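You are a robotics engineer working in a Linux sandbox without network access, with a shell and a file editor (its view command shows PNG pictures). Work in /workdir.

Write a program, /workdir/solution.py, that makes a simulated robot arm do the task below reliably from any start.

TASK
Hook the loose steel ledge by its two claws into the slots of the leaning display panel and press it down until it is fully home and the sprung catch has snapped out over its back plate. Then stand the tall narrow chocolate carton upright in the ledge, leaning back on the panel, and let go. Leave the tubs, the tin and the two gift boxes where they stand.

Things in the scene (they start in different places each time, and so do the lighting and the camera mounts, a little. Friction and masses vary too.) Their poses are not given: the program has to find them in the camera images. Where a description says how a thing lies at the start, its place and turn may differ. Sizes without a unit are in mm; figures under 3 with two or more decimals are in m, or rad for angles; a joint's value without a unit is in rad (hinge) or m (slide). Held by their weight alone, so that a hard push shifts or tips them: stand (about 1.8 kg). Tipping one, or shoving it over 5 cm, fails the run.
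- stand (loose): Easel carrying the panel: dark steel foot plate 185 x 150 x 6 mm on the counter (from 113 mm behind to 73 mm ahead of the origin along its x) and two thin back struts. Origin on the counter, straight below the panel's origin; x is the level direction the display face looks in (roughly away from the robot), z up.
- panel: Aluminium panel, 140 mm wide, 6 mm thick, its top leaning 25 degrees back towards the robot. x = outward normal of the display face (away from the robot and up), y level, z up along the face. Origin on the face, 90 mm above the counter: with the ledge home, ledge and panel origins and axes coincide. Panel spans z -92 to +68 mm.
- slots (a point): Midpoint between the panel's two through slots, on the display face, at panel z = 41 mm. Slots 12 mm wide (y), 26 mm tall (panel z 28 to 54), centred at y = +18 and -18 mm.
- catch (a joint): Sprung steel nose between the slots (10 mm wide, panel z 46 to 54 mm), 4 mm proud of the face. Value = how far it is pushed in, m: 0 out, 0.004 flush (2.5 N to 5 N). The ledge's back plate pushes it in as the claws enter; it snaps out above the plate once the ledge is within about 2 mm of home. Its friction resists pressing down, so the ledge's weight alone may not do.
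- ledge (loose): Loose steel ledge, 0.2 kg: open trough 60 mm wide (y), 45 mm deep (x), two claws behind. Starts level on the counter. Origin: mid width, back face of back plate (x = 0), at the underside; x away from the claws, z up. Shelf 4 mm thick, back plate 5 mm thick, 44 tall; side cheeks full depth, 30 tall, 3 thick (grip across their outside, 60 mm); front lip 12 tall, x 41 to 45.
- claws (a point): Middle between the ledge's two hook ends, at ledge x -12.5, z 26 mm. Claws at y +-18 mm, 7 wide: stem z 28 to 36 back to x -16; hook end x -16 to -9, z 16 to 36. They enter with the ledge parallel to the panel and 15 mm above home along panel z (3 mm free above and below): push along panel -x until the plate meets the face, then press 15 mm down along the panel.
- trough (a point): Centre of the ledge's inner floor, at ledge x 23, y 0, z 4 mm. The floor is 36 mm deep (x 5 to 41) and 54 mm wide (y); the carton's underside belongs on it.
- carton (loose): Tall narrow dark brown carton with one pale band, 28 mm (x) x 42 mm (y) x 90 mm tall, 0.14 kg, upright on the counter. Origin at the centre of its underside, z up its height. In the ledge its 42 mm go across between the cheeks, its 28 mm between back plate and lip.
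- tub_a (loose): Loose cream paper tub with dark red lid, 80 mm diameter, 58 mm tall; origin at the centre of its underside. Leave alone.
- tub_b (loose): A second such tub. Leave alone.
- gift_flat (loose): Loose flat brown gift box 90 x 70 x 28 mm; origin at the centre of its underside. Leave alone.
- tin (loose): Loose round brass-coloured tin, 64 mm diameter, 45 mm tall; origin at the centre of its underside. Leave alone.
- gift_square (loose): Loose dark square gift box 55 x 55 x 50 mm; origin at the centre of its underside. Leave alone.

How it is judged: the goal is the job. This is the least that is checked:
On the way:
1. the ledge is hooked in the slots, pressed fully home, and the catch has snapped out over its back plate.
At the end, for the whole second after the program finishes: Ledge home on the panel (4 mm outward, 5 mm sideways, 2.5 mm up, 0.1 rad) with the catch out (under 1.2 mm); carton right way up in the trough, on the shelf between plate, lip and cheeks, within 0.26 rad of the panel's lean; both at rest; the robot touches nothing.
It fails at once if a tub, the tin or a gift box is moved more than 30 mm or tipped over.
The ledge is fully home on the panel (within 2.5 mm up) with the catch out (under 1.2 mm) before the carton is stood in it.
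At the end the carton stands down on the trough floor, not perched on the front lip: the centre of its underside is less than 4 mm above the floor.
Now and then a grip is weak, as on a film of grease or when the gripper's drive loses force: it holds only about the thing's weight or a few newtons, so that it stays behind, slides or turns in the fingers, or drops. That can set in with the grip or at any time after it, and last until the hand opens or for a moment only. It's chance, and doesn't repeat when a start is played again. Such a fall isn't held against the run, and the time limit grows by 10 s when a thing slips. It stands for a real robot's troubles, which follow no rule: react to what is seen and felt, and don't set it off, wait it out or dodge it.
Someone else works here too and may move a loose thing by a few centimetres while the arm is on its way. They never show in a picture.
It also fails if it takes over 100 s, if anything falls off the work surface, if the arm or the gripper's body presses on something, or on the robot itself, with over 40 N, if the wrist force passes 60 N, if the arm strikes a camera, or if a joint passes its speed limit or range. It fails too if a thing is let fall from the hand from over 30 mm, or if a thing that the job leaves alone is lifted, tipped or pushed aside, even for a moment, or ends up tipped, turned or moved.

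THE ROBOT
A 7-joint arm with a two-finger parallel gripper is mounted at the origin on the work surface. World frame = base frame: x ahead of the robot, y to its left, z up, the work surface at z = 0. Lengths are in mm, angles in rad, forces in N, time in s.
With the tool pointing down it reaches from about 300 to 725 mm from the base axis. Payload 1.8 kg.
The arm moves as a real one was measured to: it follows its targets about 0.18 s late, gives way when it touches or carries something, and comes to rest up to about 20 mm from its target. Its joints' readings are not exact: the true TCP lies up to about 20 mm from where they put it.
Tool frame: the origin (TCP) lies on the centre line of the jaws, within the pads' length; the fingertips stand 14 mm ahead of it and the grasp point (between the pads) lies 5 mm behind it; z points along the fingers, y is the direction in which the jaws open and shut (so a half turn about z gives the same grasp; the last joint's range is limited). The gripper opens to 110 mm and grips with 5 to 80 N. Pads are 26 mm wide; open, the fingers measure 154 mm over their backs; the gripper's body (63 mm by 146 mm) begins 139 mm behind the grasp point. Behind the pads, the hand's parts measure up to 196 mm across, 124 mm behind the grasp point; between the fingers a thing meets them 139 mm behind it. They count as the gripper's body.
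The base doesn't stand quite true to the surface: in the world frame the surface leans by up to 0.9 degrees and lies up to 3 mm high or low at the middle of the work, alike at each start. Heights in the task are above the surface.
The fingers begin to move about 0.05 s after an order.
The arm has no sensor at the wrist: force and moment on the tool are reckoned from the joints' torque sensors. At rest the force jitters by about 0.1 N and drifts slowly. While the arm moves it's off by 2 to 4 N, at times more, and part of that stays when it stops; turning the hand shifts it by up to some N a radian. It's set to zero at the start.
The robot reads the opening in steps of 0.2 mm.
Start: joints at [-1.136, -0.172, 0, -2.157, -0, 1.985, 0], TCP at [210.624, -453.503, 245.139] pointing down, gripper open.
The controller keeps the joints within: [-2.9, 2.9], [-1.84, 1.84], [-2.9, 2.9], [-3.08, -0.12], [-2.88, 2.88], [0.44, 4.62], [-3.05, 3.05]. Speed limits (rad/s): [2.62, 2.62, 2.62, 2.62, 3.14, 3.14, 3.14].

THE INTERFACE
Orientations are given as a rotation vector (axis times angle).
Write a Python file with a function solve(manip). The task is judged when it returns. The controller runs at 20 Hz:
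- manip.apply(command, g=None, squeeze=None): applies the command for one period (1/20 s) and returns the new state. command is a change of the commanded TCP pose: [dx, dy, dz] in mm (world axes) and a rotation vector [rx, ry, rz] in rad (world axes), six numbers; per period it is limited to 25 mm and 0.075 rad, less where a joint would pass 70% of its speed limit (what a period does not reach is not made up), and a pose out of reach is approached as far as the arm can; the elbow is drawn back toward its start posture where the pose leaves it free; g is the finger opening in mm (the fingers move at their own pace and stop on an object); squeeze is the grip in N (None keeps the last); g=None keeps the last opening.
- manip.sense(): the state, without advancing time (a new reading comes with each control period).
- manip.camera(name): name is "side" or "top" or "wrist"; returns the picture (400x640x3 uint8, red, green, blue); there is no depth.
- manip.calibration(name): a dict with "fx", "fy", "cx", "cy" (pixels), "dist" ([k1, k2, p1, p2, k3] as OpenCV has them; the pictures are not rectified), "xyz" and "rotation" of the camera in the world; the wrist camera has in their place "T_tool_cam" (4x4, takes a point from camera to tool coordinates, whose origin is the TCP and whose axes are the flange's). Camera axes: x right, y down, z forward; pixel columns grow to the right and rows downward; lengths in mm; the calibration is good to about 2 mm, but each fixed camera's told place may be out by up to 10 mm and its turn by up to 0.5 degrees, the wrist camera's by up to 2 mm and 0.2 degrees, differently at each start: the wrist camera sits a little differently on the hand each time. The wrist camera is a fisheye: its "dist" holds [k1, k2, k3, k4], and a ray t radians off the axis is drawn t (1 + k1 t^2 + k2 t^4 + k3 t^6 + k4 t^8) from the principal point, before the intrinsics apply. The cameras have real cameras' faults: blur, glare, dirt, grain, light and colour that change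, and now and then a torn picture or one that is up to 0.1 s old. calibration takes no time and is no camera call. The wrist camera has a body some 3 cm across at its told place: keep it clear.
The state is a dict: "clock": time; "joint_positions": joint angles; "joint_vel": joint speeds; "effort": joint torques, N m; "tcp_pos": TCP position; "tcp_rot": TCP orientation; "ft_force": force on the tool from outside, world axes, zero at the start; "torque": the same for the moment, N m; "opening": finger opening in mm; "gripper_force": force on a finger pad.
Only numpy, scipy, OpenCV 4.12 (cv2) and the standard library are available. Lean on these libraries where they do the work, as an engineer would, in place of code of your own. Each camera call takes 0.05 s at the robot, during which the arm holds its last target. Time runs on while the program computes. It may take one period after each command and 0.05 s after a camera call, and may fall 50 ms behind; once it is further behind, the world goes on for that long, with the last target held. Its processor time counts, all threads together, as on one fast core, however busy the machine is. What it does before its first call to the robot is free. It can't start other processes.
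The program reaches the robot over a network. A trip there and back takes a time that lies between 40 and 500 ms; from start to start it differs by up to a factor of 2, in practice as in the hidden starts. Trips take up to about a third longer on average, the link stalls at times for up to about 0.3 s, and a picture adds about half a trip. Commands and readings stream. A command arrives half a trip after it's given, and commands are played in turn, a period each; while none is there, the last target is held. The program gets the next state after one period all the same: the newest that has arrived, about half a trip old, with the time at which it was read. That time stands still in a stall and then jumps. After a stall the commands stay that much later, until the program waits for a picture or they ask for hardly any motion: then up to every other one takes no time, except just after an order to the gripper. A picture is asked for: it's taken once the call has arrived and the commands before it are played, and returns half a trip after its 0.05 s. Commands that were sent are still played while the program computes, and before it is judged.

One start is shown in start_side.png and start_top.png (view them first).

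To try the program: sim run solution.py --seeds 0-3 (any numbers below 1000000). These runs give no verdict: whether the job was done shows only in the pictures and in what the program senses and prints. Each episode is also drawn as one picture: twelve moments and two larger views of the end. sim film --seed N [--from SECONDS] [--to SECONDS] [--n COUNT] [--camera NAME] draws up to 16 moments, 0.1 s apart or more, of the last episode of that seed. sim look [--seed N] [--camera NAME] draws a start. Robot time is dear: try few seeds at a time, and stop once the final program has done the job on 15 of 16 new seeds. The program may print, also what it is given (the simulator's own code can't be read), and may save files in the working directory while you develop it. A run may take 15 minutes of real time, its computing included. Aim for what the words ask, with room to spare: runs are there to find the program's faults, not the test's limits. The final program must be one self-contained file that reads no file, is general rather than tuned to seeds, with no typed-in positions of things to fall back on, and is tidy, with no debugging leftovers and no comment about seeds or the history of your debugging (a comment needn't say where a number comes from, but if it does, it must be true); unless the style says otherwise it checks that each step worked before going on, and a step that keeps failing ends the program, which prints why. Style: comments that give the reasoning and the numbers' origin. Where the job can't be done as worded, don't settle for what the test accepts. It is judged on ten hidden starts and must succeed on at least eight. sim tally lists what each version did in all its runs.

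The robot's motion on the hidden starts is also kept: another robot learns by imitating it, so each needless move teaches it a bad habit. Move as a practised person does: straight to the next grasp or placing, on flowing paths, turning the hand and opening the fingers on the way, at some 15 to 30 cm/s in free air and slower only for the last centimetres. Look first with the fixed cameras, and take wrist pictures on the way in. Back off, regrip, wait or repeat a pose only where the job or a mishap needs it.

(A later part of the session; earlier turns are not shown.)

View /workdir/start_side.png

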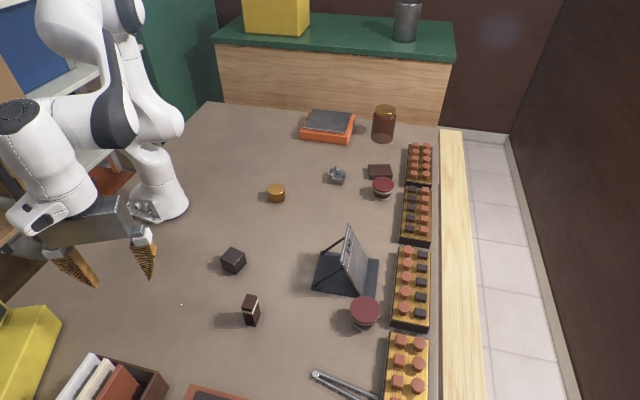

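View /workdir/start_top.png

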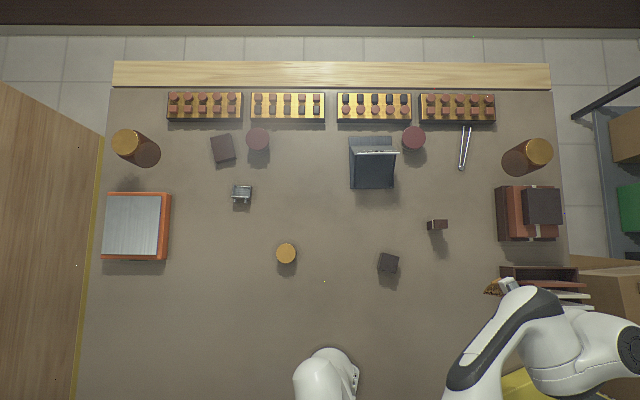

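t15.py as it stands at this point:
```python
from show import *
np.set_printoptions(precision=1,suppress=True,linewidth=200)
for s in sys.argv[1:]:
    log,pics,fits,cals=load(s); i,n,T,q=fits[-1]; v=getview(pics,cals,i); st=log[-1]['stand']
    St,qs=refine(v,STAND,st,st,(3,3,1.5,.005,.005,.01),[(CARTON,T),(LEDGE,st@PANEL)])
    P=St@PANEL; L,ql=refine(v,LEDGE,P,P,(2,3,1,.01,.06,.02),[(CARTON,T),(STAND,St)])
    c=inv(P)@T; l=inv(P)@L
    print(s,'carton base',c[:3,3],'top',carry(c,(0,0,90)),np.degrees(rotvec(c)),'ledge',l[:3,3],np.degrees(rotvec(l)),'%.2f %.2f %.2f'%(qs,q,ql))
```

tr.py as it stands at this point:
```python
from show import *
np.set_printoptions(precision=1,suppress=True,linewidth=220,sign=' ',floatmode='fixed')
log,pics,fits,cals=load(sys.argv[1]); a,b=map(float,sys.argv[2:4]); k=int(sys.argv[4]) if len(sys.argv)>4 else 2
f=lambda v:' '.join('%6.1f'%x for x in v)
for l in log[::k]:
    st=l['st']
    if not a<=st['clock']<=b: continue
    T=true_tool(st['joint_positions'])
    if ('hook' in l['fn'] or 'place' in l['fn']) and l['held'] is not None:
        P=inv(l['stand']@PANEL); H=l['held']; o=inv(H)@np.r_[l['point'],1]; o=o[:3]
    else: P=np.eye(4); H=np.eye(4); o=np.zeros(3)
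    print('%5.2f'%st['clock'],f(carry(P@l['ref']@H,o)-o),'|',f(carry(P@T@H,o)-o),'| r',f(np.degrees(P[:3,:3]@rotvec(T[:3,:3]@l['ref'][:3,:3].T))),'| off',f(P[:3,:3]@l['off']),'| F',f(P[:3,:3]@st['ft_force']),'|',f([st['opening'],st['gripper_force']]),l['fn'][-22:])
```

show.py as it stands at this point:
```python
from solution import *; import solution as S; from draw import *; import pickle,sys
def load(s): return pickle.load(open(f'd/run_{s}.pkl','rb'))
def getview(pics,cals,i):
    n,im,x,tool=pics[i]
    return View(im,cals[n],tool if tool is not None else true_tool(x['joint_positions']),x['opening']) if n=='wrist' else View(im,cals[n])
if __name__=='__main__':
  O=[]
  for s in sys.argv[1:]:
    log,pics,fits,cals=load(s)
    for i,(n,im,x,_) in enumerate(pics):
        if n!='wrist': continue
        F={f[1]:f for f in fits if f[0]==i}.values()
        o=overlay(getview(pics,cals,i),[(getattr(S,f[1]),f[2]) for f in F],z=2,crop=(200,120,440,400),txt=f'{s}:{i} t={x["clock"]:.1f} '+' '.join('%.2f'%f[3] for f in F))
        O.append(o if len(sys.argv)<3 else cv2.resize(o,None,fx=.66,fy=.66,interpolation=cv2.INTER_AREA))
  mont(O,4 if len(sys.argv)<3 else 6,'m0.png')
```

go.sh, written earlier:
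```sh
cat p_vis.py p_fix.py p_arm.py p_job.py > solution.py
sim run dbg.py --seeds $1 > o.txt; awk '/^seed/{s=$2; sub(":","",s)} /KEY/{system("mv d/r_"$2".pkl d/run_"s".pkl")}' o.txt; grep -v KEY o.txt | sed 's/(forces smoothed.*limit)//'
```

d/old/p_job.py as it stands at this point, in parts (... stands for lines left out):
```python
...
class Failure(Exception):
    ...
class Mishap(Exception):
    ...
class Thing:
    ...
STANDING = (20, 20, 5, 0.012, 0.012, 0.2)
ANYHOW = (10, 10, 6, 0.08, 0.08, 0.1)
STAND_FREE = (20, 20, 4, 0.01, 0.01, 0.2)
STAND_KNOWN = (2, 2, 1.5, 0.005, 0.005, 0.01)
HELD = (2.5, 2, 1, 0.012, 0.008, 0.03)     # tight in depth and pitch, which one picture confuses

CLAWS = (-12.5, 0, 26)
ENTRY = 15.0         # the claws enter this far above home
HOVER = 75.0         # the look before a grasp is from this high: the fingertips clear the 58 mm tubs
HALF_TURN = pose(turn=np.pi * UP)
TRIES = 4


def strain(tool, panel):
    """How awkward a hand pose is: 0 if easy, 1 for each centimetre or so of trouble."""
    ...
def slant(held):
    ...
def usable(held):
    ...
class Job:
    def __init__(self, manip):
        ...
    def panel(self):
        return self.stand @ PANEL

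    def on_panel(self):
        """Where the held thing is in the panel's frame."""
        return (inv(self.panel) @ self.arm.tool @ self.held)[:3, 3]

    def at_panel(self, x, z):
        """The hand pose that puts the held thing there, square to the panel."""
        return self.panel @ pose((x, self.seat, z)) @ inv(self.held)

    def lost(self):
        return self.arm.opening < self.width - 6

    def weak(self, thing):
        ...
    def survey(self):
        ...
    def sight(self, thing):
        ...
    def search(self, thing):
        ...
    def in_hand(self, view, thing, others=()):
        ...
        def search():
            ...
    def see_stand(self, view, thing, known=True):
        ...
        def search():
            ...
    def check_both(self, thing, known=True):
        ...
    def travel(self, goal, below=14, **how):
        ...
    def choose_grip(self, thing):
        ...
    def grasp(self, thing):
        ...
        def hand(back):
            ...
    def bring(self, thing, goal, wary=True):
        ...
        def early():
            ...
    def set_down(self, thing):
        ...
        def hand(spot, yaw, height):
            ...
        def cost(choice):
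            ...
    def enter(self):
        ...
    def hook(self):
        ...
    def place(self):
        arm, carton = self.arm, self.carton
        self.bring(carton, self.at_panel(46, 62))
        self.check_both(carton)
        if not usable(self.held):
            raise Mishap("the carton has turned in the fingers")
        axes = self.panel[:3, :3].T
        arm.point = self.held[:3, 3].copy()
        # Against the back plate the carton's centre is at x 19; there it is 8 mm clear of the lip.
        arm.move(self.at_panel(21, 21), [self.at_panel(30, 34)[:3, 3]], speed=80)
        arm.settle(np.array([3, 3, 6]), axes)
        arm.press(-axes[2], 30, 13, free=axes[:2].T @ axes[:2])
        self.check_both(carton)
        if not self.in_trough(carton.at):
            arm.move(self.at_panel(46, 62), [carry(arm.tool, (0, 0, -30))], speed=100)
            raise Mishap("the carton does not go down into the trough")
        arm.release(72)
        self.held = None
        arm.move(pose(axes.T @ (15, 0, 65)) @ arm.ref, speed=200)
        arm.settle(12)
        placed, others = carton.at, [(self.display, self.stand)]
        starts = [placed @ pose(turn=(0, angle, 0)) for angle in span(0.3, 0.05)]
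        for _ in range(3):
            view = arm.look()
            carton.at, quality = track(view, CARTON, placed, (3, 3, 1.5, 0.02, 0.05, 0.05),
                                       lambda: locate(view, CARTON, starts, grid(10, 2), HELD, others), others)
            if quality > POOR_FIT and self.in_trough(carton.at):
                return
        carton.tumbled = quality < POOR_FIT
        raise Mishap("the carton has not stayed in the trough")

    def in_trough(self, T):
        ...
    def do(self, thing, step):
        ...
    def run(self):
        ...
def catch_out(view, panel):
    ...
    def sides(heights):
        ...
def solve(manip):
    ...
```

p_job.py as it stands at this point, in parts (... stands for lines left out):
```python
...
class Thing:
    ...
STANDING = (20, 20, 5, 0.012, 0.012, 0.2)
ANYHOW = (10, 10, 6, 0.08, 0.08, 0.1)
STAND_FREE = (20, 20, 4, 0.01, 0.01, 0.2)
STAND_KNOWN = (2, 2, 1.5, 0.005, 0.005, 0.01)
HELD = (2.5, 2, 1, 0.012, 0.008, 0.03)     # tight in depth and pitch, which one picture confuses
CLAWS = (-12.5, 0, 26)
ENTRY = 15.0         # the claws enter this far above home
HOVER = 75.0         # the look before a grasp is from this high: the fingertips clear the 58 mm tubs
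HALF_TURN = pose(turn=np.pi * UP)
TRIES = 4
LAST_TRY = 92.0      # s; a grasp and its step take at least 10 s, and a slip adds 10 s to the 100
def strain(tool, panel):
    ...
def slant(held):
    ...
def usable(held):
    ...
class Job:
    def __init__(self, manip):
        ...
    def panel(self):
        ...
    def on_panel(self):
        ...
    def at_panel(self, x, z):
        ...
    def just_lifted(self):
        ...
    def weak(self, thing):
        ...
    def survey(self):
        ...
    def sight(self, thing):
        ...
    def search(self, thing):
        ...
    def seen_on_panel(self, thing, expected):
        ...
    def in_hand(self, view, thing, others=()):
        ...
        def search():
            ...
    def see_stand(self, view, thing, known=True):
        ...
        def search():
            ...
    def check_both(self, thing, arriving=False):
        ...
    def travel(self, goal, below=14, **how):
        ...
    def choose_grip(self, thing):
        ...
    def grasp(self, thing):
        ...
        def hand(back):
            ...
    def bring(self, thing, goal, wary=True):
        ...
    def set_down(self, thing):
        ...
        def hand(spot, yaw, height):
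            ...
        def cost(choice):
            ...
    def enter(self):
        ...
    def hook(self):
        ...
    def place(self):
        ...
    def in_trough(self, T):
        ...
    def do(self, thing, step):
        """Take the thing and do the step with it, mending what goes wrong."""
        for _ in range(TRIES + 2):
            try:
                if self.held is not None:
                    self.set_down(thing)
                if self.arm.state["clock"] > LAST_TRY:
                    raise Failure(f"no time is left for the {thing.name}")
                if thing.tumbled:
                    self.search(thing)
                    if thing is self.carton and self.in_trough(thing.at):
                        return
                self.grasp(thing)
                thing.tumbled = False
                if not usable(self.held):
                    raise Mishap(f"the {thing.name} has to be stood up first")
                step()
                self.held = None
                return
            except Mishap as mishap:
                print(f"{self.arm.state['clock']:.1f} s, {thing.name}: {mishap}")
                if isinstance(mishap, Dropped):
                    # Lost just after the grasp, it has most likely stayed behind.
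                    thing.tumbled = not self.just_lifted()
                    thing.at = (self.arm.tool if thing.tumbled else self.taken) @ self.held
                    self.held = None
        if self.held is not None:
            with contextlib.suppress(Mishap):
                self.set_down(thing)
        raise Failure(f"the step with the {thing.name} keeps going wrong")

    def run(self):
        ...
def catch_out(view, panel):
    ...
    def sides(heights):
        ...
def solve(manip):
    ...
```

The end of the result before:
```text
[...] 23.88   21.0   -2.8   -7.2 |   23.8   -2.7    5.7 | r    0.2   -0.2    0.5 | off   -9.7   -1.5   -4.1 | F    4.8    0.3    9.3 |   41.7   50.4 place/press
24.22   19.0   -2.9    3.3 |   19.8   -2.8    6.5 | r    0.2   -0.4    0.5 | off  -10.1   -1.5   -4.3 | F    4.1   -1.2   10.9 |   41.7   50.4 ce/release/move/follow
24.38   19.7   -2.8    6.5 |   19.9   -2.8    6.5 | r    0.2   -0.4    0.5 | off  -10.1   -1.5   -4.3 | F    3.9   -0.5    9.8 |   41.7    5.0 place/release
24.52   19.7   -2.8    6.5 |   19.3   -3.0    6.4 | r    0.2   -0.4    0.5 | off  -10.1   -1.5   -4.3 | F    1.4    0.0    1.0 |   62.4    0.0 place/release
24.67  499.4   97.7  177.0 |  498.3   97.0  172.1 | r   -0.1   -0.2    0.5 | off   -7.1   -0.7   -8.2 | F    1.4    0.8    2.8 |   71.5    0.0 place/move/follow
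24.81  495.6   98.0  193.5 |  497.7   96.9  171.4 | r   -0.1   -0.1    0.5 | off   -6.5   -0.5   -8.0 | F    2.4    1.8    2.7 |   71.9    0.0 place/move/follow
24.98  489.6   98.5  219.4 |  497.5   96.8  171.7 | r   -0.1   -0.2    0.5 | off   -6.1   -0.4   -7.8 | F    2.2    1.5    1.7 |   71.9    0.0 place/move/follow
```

```bash
cd /workdir && cat > ed3.py <<'E'
s=open('p_job.py').read()
def rep(a,b):
    global s
    assert s.count(a)==1,(s.count(a),a); s=s.replace(a,b)
rep('''    def at_panel(self, x, z):
        """The hand pose that puts the held thing there, square to the panel."""
        return self.panel @ pose((x, self.seat, z)) @ inv(self.held)''','''    def at_panel(self, x, z, lean=0.0):
        """The hand pose that puts the held thing there, square to the panel or leaning further back."""
        return self.panel @ pose((x, self.seat, z), (0, -lean, 0)) @ inv(self.held)''')
a=s.index('        self.bring(carton, self.at_panel(46, 62))'); b=s.index('        self.check_both(carton)\n        if not self.in_trough')
s=s[:a]+'''        if not self.in_trough(carton.at):
            self.bring(carton, self.at_panel(47, 62, TILT))
            self.check_both(carton, arriving=True)
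            if not usable(self.held):
                raise Mishap("the carton has turned in the fingers")
            # The carton's centre has room from x 19 (back plate) to 27 (lip).
            arm.point = self.held[:3, 3].copy()
            arm.move(self.at_panel(21.5, 21, TILT), [self.at_panel(31, 34, TILT)[:3, 3]], speed=80)
            arm.settle(np.array([3.5, 3, 6]), self.panel[:3, :3].T)
        else:
            arm.point = self.held[:3, 3].copy()
            arm.move(self.at_panel(18, 5, TILT), speed=40, free=NONE)
        # Down and a little back. The hooks' 3 mm of play would let a load on the shelf tip the ledge
        # by 0.1 rad; the carton's back, bearing on the top of the plate, keeps it flat.
        axes = self.panel[:3, :3].T
        arm.press(axes.T @ (-0.24, 0, -0.97), 32, 13, free=np.outer(axes[1], axes[1]))
'''+s[b:]
rep('arm.move(self.at_panel(46, 62), [carry','arm.move(self.at_panel(47, 62), [carry')
rep('''                    if thing is self.carton and self.in_trough(thing.at):
                        return
''','')
rep('HOVER = 75.0','TILT = 0.05          # the carton goes in leaning this much further back than the panel\nHOVER = 75.0')
open('p_job.py','w').write(s)
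E
python ed3.py; python - <<'E'
import pickle,json
k=lambda s:'%d'%abs(pickle.load(open(f'/workdir/d/fix_{s}.pkl','rb'))['top'][1]['xyz'][0]*1e4)
json.dump({k(20):['enter/move',3,'weak'],k(21):["place/move", 3, 5, 10]},open('/workdir/inject.json','w'))
E
sh go.sh 18-18;  sh go.sh 20-23; python t15.py 18 20 21 22 23
```

```text
seed 18: ran (31.02 s, 1.43 s of it while the program computed)
  peaks : {'wrist_N': 15.09, 'joint_speed': 0.47}; upsets: ['ledge was moved 35 mm at 4.2 s']
  printed:
          find_ledge [478.6 214.8] 4.05
          find_stand [548.2 -39.5] 1.54
          find_carton [ 469. -283.] 2.88
      5.7 2 LEDGE [513.1 229.6   9.2] [  -0.4   -0.1 -112.8] q=0.69 73ms 
      7.0 3 LEDGE [513.4 229.4   8.8] [  -0.1    0.1 -113.1] q=0.72 101ms 
     11.7 4 LEDGE [586.  -55.  166.8] [ 23.   -0.7 -16.7] q=0.60 138ms held [-23.6   0.7  18.9] 0.6
     11.8 4 STAND [549.  -47.2   6.5] [  0.3   0.  -14.8] q=0.81 94ms rel [64.5  2.  47.3] [-1.5  1.6 -1.4]
     13.6 5 LEDGE [562.9 -50.7 120.1] [ 23.    0.1 -15.2] q=0.58 150ms held [-23.6   0.1  19. ] 0.5
     13.6 5 STAND [549.7 -47.    6.7] [  0.4   0.3 -14.7] q=0.71 20ms rel [23.1  0.3 15. ] [-0.4  1.8 -0.4]
     16.8 6 LEDGE [549.7 -49.1  95.4] [ 24.   -0.7 -14.4] q=0.59 165ms held [-24.    0.1  19. ] 1.1
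     16.8 6 STAND [549.7 -47.3   6.4] [  0.4   0.4 -14.8] q=0.61 75ms rel [ 0.6 -1.2 -1.4] [-0.8  0.6  0.8]
          catch_out True
     19.8 7 CARTON [ 468.8 -292.3    3.4] [-0.  -0.  90.1] q=0.72 68ms 
     24.3 8 CARTON [561.9 -51.1 166.9] [ 25.4   0.8 -15.3] q=0.70 12ms held [ 0.  -1.6 69.4] 0.1
     24.3 8 STAND [550.3 -46.5   6. ] [  0.3   0.5 -14.7] q=0.71 15ms rel [42.1 -0.2 58.6] [ 0.  -1.  -0.7]
     27.7 9 CARTON [567.4 -53.6 107.5] [ 26.3  -0.  -14.7] q=0.63 102ms held [ 0.1 -1.2 68.7] 0.1
     27.8 9 STAND [550.2 -46.8   5.4] [  0.4   0.4 -14.8] q=0.61 155ms rel [22.2 -1.4  2.8] [-0.4 -2.   0.3]
     29.6 10 CARTON [565.9 -53.1 109.1] [ 25.7  -0.1 -14.3] q=0.64 91ms 
    Done: the ledge is home and the carton stands in it.
seed 18 drawn, picture: /workdir/pics/film_58_18.png
1 run
seed 20: ran (31.41 s, 0.77 s of it while the program computed)
  peaks : {'wrist_N': 7.31, 'joint_speed': 0.33}; upsets: ['ledge was moved 26 mm at 3.5 s']
  printed:
          find_ledge [519.9 192.1] 3.19
          find_stand [ 652.7 -108. ] 1.49
          find_carton [ 423. -335.] 2.94
      5.2 2 LEDGE [509.4 215.3   7.3] [  0.   -0.2 138.9] q=0.69 98ms 
     10.6 3 LEDGE [ 687.8 -105.2  167.4] [22.6  0.1  0.8] q=0.75 14ms held [-19.5   1.3  18.9] 0.8
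     10.7 3 STAND [ 655.4 -104.4    7.6] [0.4 0.2 0.6] q=0.82 60ms rel [59.7 -0.6 49. ] [0.1 2.1 0.2]
    INJECT weak 10.7583
     12.8 4 LEDGE [ 673.2 -103.6  123.6] [23.   0.4  0.3] q=0.73 22ms held [-19.5   1.5  18.9] 0.9
     12.8 4 STAND [ 656.5 -104.1    8.4] [0.5 0.3 0.7] q=0.80 19ms rel [26.6  0.9 15.1] [-0.   1.9 -0.4]
     15.5 5 LEDGE [ 659.3 -102.5   93.5] [24.   0.4  0.4] q=0.60 103ms held [-18.9   1.1  20.5] 1.3
     15.5 5 STAND [ 656.1 -104.3    8.1] [0.4 0.2 0.8] q=0.71 13ms rel [ 1.5  2.  -5.9] [-0.   0.7 -0.4]
          catch_out True
     18.7 6 CARTON [ 423.8 -333.1    3.9] [ 0.4 -0.1 25.2] q=0.86 77ms 
     23.3 7 CARTON [ 667.2 -103.9  168.7] [25.2  0.   2. ] q=0.75 23ms held [ 2.4  2.3 68.5] -0.6
     23.3 7 STAND [ 655.6 -104.9    7.8] [0.6 0.3 0.6] q=0.78 27ms rel [41.9  1.8 58.5] [ 0.3 -0.5  1.4]
     28.2 8 CARTON [ 677.3 -103.7  109.8] [27.3  0.6  0.8] q=0.68 12ms held [ 2.6  1.9 68.9] -0.8
     28.2 8 STAND [ 656.5 -104.1    7.1] [-0.1  0.5  0.5] q=0.67 22ms rel [24.1  1.1  2.8] [ 0.2 -3.6  0.1]
     30.1 9 CARTON [ 677.5 -104.2  111.2] [27.5  0.6  0.3] q=0.75 13ms 
    Done: the ledge is home and the carton stands in it.
seed 21: ran (34.93 s, 2.44 s of it while the program computed)
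  peaks : {'wrist_N': 11.6, 'joint_speed': 0.55}
  printed:
          find_ledge [496.7 240.5] 3.46
          find_stand [636.2  92.5] 1.30
          find_carton [ 653. -232.] 2.64
      5.6 2 LEDGE [492.8 231.    6.4] [  -0.8    0.  -145.3] q=0.74 71ms 
     10.6 3 LEDGE [672.8  78.8 168.5] [ 23.3  -0.1 -16.5] q=0.73 19ms held [-21.7   0.3  18.1] 1.1
     10.7 3 STAND [629.7  83.9   6.8] [  0.1   0.  -14.3] q=0.78 87ms rel [69.5  5.8 46.6] [-1.1  1.1 -2. ]
     12.7 4 LEDGE [648.2  78.9 120.2] [ 22.9  -0.9 -14. ] q=0.75 15ms held [-21.8   0.4  18.2] 1.1
     12.7 4 STAND [630.5  84.2   7.5] [  0.2   0.1 -14.1] q=0.75 12ms rel [26.7 -0.7 12.5] [-0.9  1.7  0.5]
     15.2 5 LEDGE [631.   81.2  97.7] [ 24.3  -0.5 -13.6] q=0.67 15ms held [-21.8   0.4  18.1] 1.2
     15.2 5 STAND [631.8  84.4   8.8] [  0.6   0.4 -14.5] q=0.81 11ms rel [ 0.4 -2.6 -1.4] [-0.4  0.5  1.2]
          catch_out True
     18.5 6 CARTON [ 650.8 -244.3    7.5] [ 0.2 -0.4 48.1] q=0.81 71ms 
     22.9 7 CARTON [642.9  77.1 171.6] [ 25.7  -0.8 -14.1] q=0.72 16ms held [ 1.2  3.4 69.6] -0.2
     22.9 7 STAND [631.7  84.4   9. ] [  0.7   0.4 -14.6] q=0.76 23ms rel [43.9 -3.1 59.5] [-0.8 -0.9  1. ]
    INJECT 23.0417 [617.9  83.  238.4]
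    23.5 s, carton: it has slipped out of the fingers
     24.8 8 CARTON [645.   73.5 110.5] [ 19.2   0.4 -14.5] q=0.74 11ms 
     25.6 9 CARTON [665.6  64.6 102.8] [ 13.4  -0.9 -15.5] q=0.46 64ms 
     25.9 10 CARTON [666.   69.9 111.1] [ 13.    0.2 -14.9] q=0.45 305ms 
    25.8 s, carton: the carton is not where it was expected
     26.6 11 CARTON [644.3  73.4 110.4] [ 18.8   0.6 -14.7] q=0.72 14ms 
     27.4 12 CARTON [667.2  70.7 110.4] [ 13.7   0.6 -14.6] q=0.47 52ms 
     27.8 13 CARTON [667.9  67.2 102. ] [ 12.6   1.4 -15.1] q=0.47 220ms 
    27.6 s, carton: the carton is not where it was expected
     28.5 14 CARTON [644.7  73.3 110.7] [ 18.7   0.5 -14.6] q=0.74 12ms 
     29.3 15 CARTON [666.7  71.1 110.1] [ 13.3   0.6 -14.5] q=0.46 82ms 
     29.6 16 CARTON [667.9  66.7 103.4] [ 12.7   0.9 -14.8] q=0.47 196ms 
    29.5 s, carton: the carton is not where it was expected
     30.4 17 CARTON [652.4  70.2 115.8] [ 26.9  -0.  -15.1] q=0.47 90ms 
     30.6 18 CARTON [644.7  73.5 110.3] [ 18.8   0.5 -14.7] q=0.74 15ms 
     31.4 19 CARTON [632.1  78.3 115.9] [  9.6   0.1 -15.2] q=0.42 83ms 
     31.7 20 CARTON [668.3  67.4 101.7] [ 12.7   1.2 -14.5] q=0.47 193ms 
    31.6 s, carton: the carton is not where it was expected
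     32.4 21 CARTON [644.4  73.4 110.4] [ 18.7   0.5 -14.8] q=0.71 16ms 
     33.2 22 CARTON [667.5  68.3 104. ] [ 13.4   1.4 -14.7] q=0.47 83ms 
     33.6 23 CARTON [668.   67.1 102.3] [ 12.6   0.8 -14.9] q=0.48 344ms 
    33.4 s, carton: the carton is not where it was expected
    Stopped: the step with the carton keeps going wrong
seed 22: ran (30.55 s, 0.84 s of it while the program computed)
  peaks : {'wrist_N': 10.8, 'joint_speed': 0.45}
  printed:
          find_ledge [560.1 239.6] 3.83
          find_stand [660.6  20.9] 1.65
          find_carton [ 469. -306.] 2.85
      5.5 2 LEDGE [569.6 244.2   7.6] [ -0.6  -0.1 171.1] q=0.73 94ms 
     11.1 3 LEDGE [695.   20.5 171.4] [22.5 -0.1  5. ] q=0.69 12ms held [-20.2   1.5  20.7] 0.9
     11.1 3 STAND [668.6  20.4   8.8] [0.5 0.2 4.8] q=0.79 63ms rel [55.6 -1.4 53.9] [-0.2  2.3  0.3]
     13.1 4 LEDGE [686.4  20.7 124.3] [23.2 -0.   4.5] q=0.74 13ms held [-20.2   1.6  20.7] 1.0
     13.1 4 STAND [669.2  20.4   8.4] [0.5 0.2 5. ] q=0.77 11ms rel [27.5 -0.8 15.6] [-0.4  1.7 -0.4]
     15.7 5 LEDGE [668.5  20.6  96.2] [24.4 -0.4  4.9] q=0.62 87ms held [-20.3   1.6  20.9] 0.9
     15.7 5 STAND [668.8  20.7   8. ] [0.5 0.2 5. ] q=0.73 12ms rel [-0.3  0.3 -2. ] [-0.6  0.3  0.2]
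          catch_out True
     19.1 6 CARTON [ 478.4 -309.2    5. ] [ 0.1 -0.1 51. ] q=0.78 46ms 
     24.2 7 CARTON [678.1  22.5 170. ] [25.8  1.5  7. ] q=0.70 17ms held [ 0.5  1.3 69.3] -0.4
     24.3 7 STAND [668.3  20.4   7.9] [1.1 0.4 5. ] q=0.65 147ms rel [42.2  2.5 59.7] [ 1.9 -0.6  1.3]
     27.6 8 CARTON [686.3  21.4 109.5] [27.2  0.5  5.7] q=0.68 13ms held [ 0.4  1.  69.5] -0.4
     27.6 8 STAND [669.7  20.5   6.5] [0.5 0.2 5.1] q=0.69 18ms rel [21.3 -0.2  4.2] [ 0.6 -2.9  0.4]
     29.2 9 CARTON [685.5  21.7 108.7] [26.8  0.3  5.2] q=0.77 13ms 
    Done: the ledge is home and the carton stands in it.
seed 23: ran (29.25 s, 1.13 s of it while the program computed)
  peaks : {'wrist_N': 8.72, 'joint_speed': 0.52}; upsets: ['ledge was moved 27 mm at 2.3 s']
  printed:
          find_ledge [ 534.8 -273.4] 4.10
          find_stand [696.4  73.4] 1.52
          find_carton [422. 318.] 2.92
      3.7 2 LEDGE [ 564.  -252.2    6.6] [  -0.8    0.  -151.9] q=0.58 132ms 
      4.9 3 LEDGE [ 564.5 -251.6    6.4] [  -1.4    0.1 -152.1] q=0.65 132ms 
      9.9 4 LEDGE [734.5  61.5 170.6] [ 23.7  -0.4 -12.5] q=0.72 19ms held [-19.1   1.4  17.8] 0.6
     10.0 4 STAND [698.9  78.4   8.2] [  0.1  -0.  -13.6] q=0.82 111ms rel [65.8 -8.1 49.1] [0.1 0.7 1.2]
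     12.0 5 LEDGE [718.2  72.1 122.3] [ 23.1  -1.  -13.2] q=0.71 14ms held [-19.2   1.3  18.2] 0.8
     12.0 5 STAND [700.3  78.7   9.3] [  0.4   0.2 -13.8] q=0.77 12ms rel [27.6 -1.8 12.4] [-0.8  1.6  1. ]
     15.0 6 LEDGE [699.2  76.2  99.4] [ 24.1  -0.2 -13.2] q=0.64 141ms held [-19.3   1.3  18.4] 1.0
     15.0 6 STAND [700.4  79.   10.1] [  0.5   0.3 -13.6] q=0.78 22ms rel [-0.  -2.6 -0.7] [-0.3  0.6  0.5]
          catch_out True
     18.4 7 CARTON [421.7 328.9   8.5] [  0.2  -0.4 113.1] q=0.84 54ms 
     23.2 8 CARTON [710.1  72.2 170. ] [ 25.8   0.7 -13.5] q=0.78 19ms held [-1.6 -1.8 70.8] 0.4
     23.2 8 STAND [700.4  78.6   9.6] [  0.5   0.4 -13.7] q=0.73 22ms rel [41.  -2.9 58.5] [ 0.3 -1.3  0.1]
     26.3 9 CARTON [716.3  71.6 110.4] [ 26.6  -0.5 -13.5] q=0.79 12ms held [-1.6 -1.5 70.8] 0.4
     26.3 9 STAND [700.8  79.2   9.2] [  0.2   0.6 -13.7] q=0.71 17ms rel [20.4 -2.6  2.8] [-0.9 -2.4  0.6]
     27.9 10 CARTON [714.6  71.8 111.2] [ 25.8   0.2 -13.8] q=0.76 10ms 
    Done: the ledge is home and the carton stands in it.
seed 20 drawn, picture: /workdir/pics/film_62_20.png
seed 21 drawn, picture: /workdir/pics/film_62_21.png
seed 22 drawn, picture: /workdir/pics/film_62_22.png
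seed 23 drawn, picture: /workdir/pics/film_62_23.png
4 run
18 carton base [22.8 -1.3  5.3] top [21.2 -1.  95.3] [-0.2 -1.   0.7] ledge [ 0.6 -1.3  0.6] [-0.   2.2 -0.2] 0.74 0.64 0.75
20 carton base [25.9  0.6  2.1] top [20.7  0.4 92. ] [ 0.1 -3.3 -0.4] ledge [0.1 1.1 1.6] [-0.   6.6 -0.3] 0.78 0.75 0.78
21 carton base [ 37.4  -6.  -15. ] top [57.6 -6.3 72.7] [ 0.1 13.  -0.4] ledge [ 1.4 -2.2 -0.3] [-0.  -0.7  0.6] 0.72 0.48 0.38
22 carton base [21.   0.6  2.7] top [17.4  0.4 92.7] [ 0.2 -2.3  0.1] ledge [-0.5  0.7  0.7] [0.  3.5 0.3] 0.77 0.77 0.67
23 carton base [19.8 -2.8  3.1] top [17.6 -2.2 93.1] [-0.4 -1.4  0.2] ledge [-1.4 -3.2  2.7] [0.1 7.6 0.4] 0.78 0.76 0.63
```

```bash
cd /workdir && python tr.py 20 24 29.3 3; python tr.py 18 25.3 28.5 3; cat > t16.py <<'E'
from show import *
O=[]
for a in sys.argv[1:]:
    s,ii=a.split(':'); log,pics,fits,cals=load(s)
    for i in map(int,ii.split(',')):
        v=getview(pics,cals,i); F={f[1]:f[2] for f in fits if f[0]<=i}
        st=F['STAND']; st,_=refine(v,STAND,st,st,(3,3,1.5,.005,.005,.01),[(CARTON,F['CARTON']),(LEDGE,st@PANEL)])
        c=v.project(carry(st@PANEL,(25,0,20))).astype(int); x0,y0=c[0]-60,c[1]-50
        z=4; im=cv2.resize(v.image[y0:y0+120,x0:x0+120,::-1],None,fx=z,fy=z,interpolation=cv2.INTER_CUBIC)
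        for th,col in (0,(0,255,0)),(.107,(0,0,255)):
            for p in [(x,y,zz) for y in (-30,30) for x,zz in ((45,30),(45,12),(0,44),(5,44))]:
                u=(v.project(carry(st@PANEL@pose(turn=(0,th,0)),p))-(x0,y0)+.5)*z; cv2.circle(im,tuple(u.astype(int)),2,col,-1)
        cv2.putText(im,f'{s}:{i}',(5,15),0,.5,(0,255,255)); O.append(im)
mont(O,4,'m0.png')
E
python t16.py 20:7,9 22:7,9 18:8,10 23:8,10 21:7,8 19:7,9
```

View /workdir/m0.png

```text
24.10   26.2    2.0   27.8 |   45.0    3.5   58.7 | r    0.3    1.8    1.2 | off    4.4   -0.3   -0.4 | F   -6.6   -4.3   -0.1 |   40.4   30.0 place/move/follow
24.25   22.5    2.0   22.4 |   43.4    2.2   53.3 | r    0.1    1.7    1.1 | off    4.5   -0.5   -0.5 | F   -2.8   -1.8   -0.4 |   40.4   30.0 place/move/follow
24.40   21.5    2.0   21.0 |   36.7    1.2   42.4 | r    0.1    1.6    0.5 | off    4.4   -0.5   -0.6 | F   -4.6   -1.3    0.8 |   40.4   30.0 place/move/follow
24.55   21.5    2.0   21.0 |   29.0    0.7   31.0 | r    0.1    1.7   -0.2 | off    4.2   -0.2   -0.6 | F   -5.8   -1.5    1.1 |   40.4   30.0 place/settle
24.70   21.5    2.0   21.0 |   23.9    0.5   23.2 | r    0.1    1.7   -0.3 | off    3.9    0.3   -0.7 | F   -3.2   -2.3    0.3 |   40.4   30.0 place/settle
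24.84   21.1    2.0   19.3 |   24.3    0.6   21.6 | r    0.1    1.5   -0.4 | off    3.5    0.8   -0.9 | F   -4.8   -2.3    1.1 |   40.4   30.0 place/press
24.98   19.8    2.0   14.2 |   24.3    0.8   21.6 | r    0.1    1.5   -0.4 | off    3.5    1.3   -0.9 | F   -5.1   -2.9    0.5 |   40.4   30.0 place/press
25.15   18.6    2.0    9.4 |   24.3    1.5   21.3 | r    0.1    1.4   -0.3 | off    3.5    1.6   -0.9 | F   -4.2   -2.4   -0.2 |   40.4   30.0 place/press
25.30   18.5    2.0    9.0 |   24.3    2.2   20.8 | r    0.1    1.3   -0.3 | off    3.5    1.7   -0.9 | F   -3.3   -1.9   -0.5 |   40.4   30.0 place/press
25.45   18.3    2.0    8.1 |   24.3    3.1   19.1 | r    0.0    1.1   -0.3 | off    3.5    1.5   -0.9 | F   -3.5   -3.5   -0.2 |   40.4   30.0 place/press
25.58   17.7    2.0    5.8 |   24.4    3.8   16.1 | r    0.0    1.0   -0.3 | off    3.5    1.1   -0.9 | F   -4.0   -3.3   -0.0 |   40.4   30.0 place/press
25.75   16.9    2.0    2.3 |   24.5    3.8   13.2 | r    0.0    0.9   -0.3 | off    3.5    0.5   -0.9 | F   -2.8   -2.2    0.5 |   40.4   30.0 place/press
25.91   16.6    2.0    1.3 |   24.6    3.7   12.6 | r    0.0    0.8   -0.3 | off    3.5   -0.1   -0.9 | F   -2.2   -3.3    1.7 |   40.4   30.0 place/press
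26.03   16.5    2.0    0.8 |   24.6    3.5   11.9 | r    0.1    0.8   -0.3 | off    3.5   -0.6   -0.9 | F   -2.9   -3.7    1.7 |   40.4   30.0 place/press
26.18   16.1    2.0   -0.9 |   24.7    2.8    9.9 | r    0.1    0.7   -0.3 | off    3.5   -1.1   -0.9 | F   -3.0   -3.7    2.9 |   40.4   30.0 place/press
26.36   15.6    2.0   -3.0 |   24.8    1.9    7.6 | r    0.0    0.5   -0.3 | off    3.5   -1.3   -0.9 | F   -0.7   -0.5    2.0 |   40.4   30.0 place/press
26.50   15.4    2.0   -3.8 |   24.8    1.7    7.1 | r    0.0    0.5   -0.3 | off    3.5   -1.2   -0.9 | F   -0.9   -1.1    1.4 |   40.4   30.0 place/press
26.65   15.3    2.0   -4.1 |   24.9    1.6    6.6 | r    0.1    0.5   -0.3 | off    3.5   -1.1   -0.9 | F   -1.0   -1.5    2.8 |   40.4   30.0 place/press
26.79   15.0    2.0   -5.3 |   25.0    1.2    5.2 | r    0.0    0.4   -0.3 | off    3.5   -0.9   -0.9 | F   -1.2   -1.5    2.1 |   40.4   30.0 place/press
26.96   14.6    2.0   -6.7 |   25.1    1.0    3.7 | r   -0.0    0.3   -0.3 | off    3.5   -0.6   -0.9 | F   -2.7   -2.5    3.1 |   40.4   30.0 place/press
27.09   14.5    2.0   -7.4 |   25.1    0.9    3.2 | r   -0.1    0.3   -0.3 | off    3.5   -0.3   -0.9 | F   -2.3   -2.4    2.2 |   40.4   30.0 place/press
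27.23   14.4    2.0   -7.7 |   25.2    0.9    2.8 | r   -0.1    0.3   -0.3 | off    3.5    0.2   -0.9 | F   -3.1   -1.7    2.2 |   40.4   30.0 place/press
27.40   14.2    2.0   -8.5 |   25.2    1.0    1.7 | r   -0.1    0.3   -0.3 | off    3.5    0.6   -0.9 | F   -2.1   -1.7    2.9 |   40.4   30.0 place/press
27.55   14.0    2.0   -9.1 |   25.5    1.1    1.4 | r   -0.1    0.2   -0.3 | off    3.5    1.0   -0.9 | F   -3.0   -2.4    3.9 |   40.4   30.0 place/press
27.69   14.0    2.0   -9.2 |   25.5    1.1    1.4 | r   -0.1    0.2   -0.3 | off    3.5    1.4   -0.9 | F   -2.8   -2.4    3.9 |   40.4   30.0 place/press
28.28   14.7    1.7   -6.1 |   24.1    1.0    2.8 | r   -0.1    0.2   -0.3 | off    3.5    1.8   -0.8 | F   -2.5   -2.4    3.9 |   40.4   30.0 ease/relax/move/follow
28.44   24.1    1.0    2.8 |   24.1    1.0    2.8 | r   -0.1    0.2   -0.3 | off    3.5    1.8   -0.8 | F   -2.4   -2.4    4.0 |   40.4   30.0 ease/relax/move/follow
28.58   24.1    1.0    2.8 |   24.6    0.9    3.0 | r   -0.1    0.2   -0.3 | off    3.5    1.8   -0.8 | F   -4.1   -2.0    0.4 |   40.4   30.0 place/release
28.74  642.8 -103.7  169.7 |  644.6 -103.0  171.3 | r   -0.0    0.1   -0.3 | off    3.5    1.8    0.7 | F   -5.1   -2.3    0.3 |   68.5    0.0 place/move/follow
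28.87  641.3 -103.8  176.2 |  645.6 -102.6  172.4 | r   -0.0   -0.0   -0.2 | off    3.0    1.5    0.8 | F   -3.9   -2.0   -1.4 |   71.7    0.0 place/move/follow
29.02  636.6 -103.9  197.6 |  645.7 -102.7  172.5 | r   -0.0   -0.1   -0.2 | off    2.2    1.1    0.5 | F   -4.5   -1.0   -0.5 |   71.9    0.0 place/move/follow
29.16  631.1 -104.1  222.3 |  646.1 -104.0  173.7 | r   -0.1   -0.2   -0.3 | off    1.7    1.0    0.3 | F   -5.1   -1.3   -3.1 |   71.9    0.0 place/move/follow
25.35   21.5   -1.2   21.0 |   26.7   -1.2   37.5 | r    0.2    1.7    0.6 | off    2.4   -0.8    0.2 | F    2.4   -2.1   -1.6 |   40.8   29.6 place/move/follow
25.54   21.5   -1.2   21.0 |   20.7   -1.9   26.5 | r    0.1    1.9    0.7 | off    3.1   -0.8   -0.4 | F    1.5   -3.2   -1.5 |   40.8   29.6 place/settle
25.68   21.1   -1.2   19.3 |   20.8   -1.6   23.1 | r    0.1    1.8    0.7 | off    3.6   -0.7   -0.7 | F    2.3   -1.5   -0.2 |   40.8   29.6 place/press
25.83   19.8   -1.2   14.2 |   20.9   -1.6   22.2 | r    0.1    1.8    0.7 | off    3.6   -0.5   -0.7 | F    2.8   -1.8   -0.3 |   40.8   29.6 place/press
25.98   18.6   -1.2    9.2 |   20.9   -1.5   21.9 | r    0.1    1.8    0.7 | off    3.6   -0.4   -0.7 | F    2.5   -2.0   -1.2 |   40.8   29.6 place/press
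26.14   18.2   -1.2    7.7 |   20.9   -1.2   19.4 | r    0.0    1.6    0.7 | off    3.6   -0.3   -0.7 | F   -0.2   -1.9   -0.5 |   40.8   29.6 place/press
26.28   17.3   -1.2    4.1 |   21.0   -1.0   15.4 | r    0.0    1.5    0.7 | off    3.6   -0.3   -0.7 | F    0.9   -3.6   -0.4 |   40.8   29.6 place/press
26.44   16.4   -1.2    0.5 |   21.0   -0.8   11.8 | r    0.1    1.4    0.7 | off    3.6   -0.5   -0.7 | F    1.9   -3.4   -2.0 |   40.8   29.6 place/press
26.58   15.8   -1.2   -1.9 |   21.1   -1.0    9.5 | r    0.1    1.4    0.7 | off    3.6   -0.5   -0.7 | F   -0.5   -2.5   -0.8 |   40.8   29.6 place/press
26.74   15.2   -1.2   -4.5 |   21.2   -1.2    6.3 | r    0.0    1.3    0.7 | off    3.6   -0.5   -0.7 | F    0.5   -3.0    1.5 |   40.8   29.6 place/press
26.89   14.5   -1.2   -7.3 |   21.2   -1.3    3.5 | r    0.1    1.2    0.6 | off    3.6   -0.4   -0.7 | F    2.1   -1.0   -1.1 |   40.8   29.6 place/press
27.01   13.9   -1.2   -9.6 |   21.4   -1.3    1.8 | r    0.1    1.1    0.6 | off    3.6   -0.3   -0.7 | F    2.1   -3.3    3.4 |   40.8   29.6 place/press
27.19   13.9   -1.2   -9.7 |   21.7   -1.3    1.7 | r   -0.1    1.0    0.7 | off    3.6   -0.1   -0.7 | F   -0.5   -3.1    4.6 |   40.8   29.6 place/press
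27.33   13.9   -1.2   -9.8 |   21.8   -1.3    1.6 | r   -0.2    0.9    0.7 | off    3.6    0.0   -0.7 | F   -0.9   -3.5    6.9 |   40.8   29.6 place/press
27.91   20.2   -1.3   -0.0 |   22.2   -1.3    2.8 | r   -0.3    0.9    0.8 | off    3.6    0.2   -0.7 | F   -0.3   -3.5    6.8 |   40.8   29.6 ease/relax/move/follow
28.07   22.2   -1.3    2.8 |   22.2   -1.3    2.8 | r   -0.3    0.9    0.8 | off    3.6    0.2   -0.7 | F   -0.4   -3.5    6.9 |   40.8   29.6 place/release
28.18   22.2   -1.3    2.8 |   22.4   -1.3    3.0 | r   -0.3    0.8    0.8 | off    3.6    0.2   -0.7 | F    1.2   -2.7   -0.8 |   42.6    2.8 place/release
28.36  535.7  -44.6  168.9 |  537.6  -45.1  169.4 | r   -0.3    0.9    0.5 | off    3.4   -0.7    0.9 | F    1.4   -2.6   -0.6 |   70.8    0.0 place/move/follow
```

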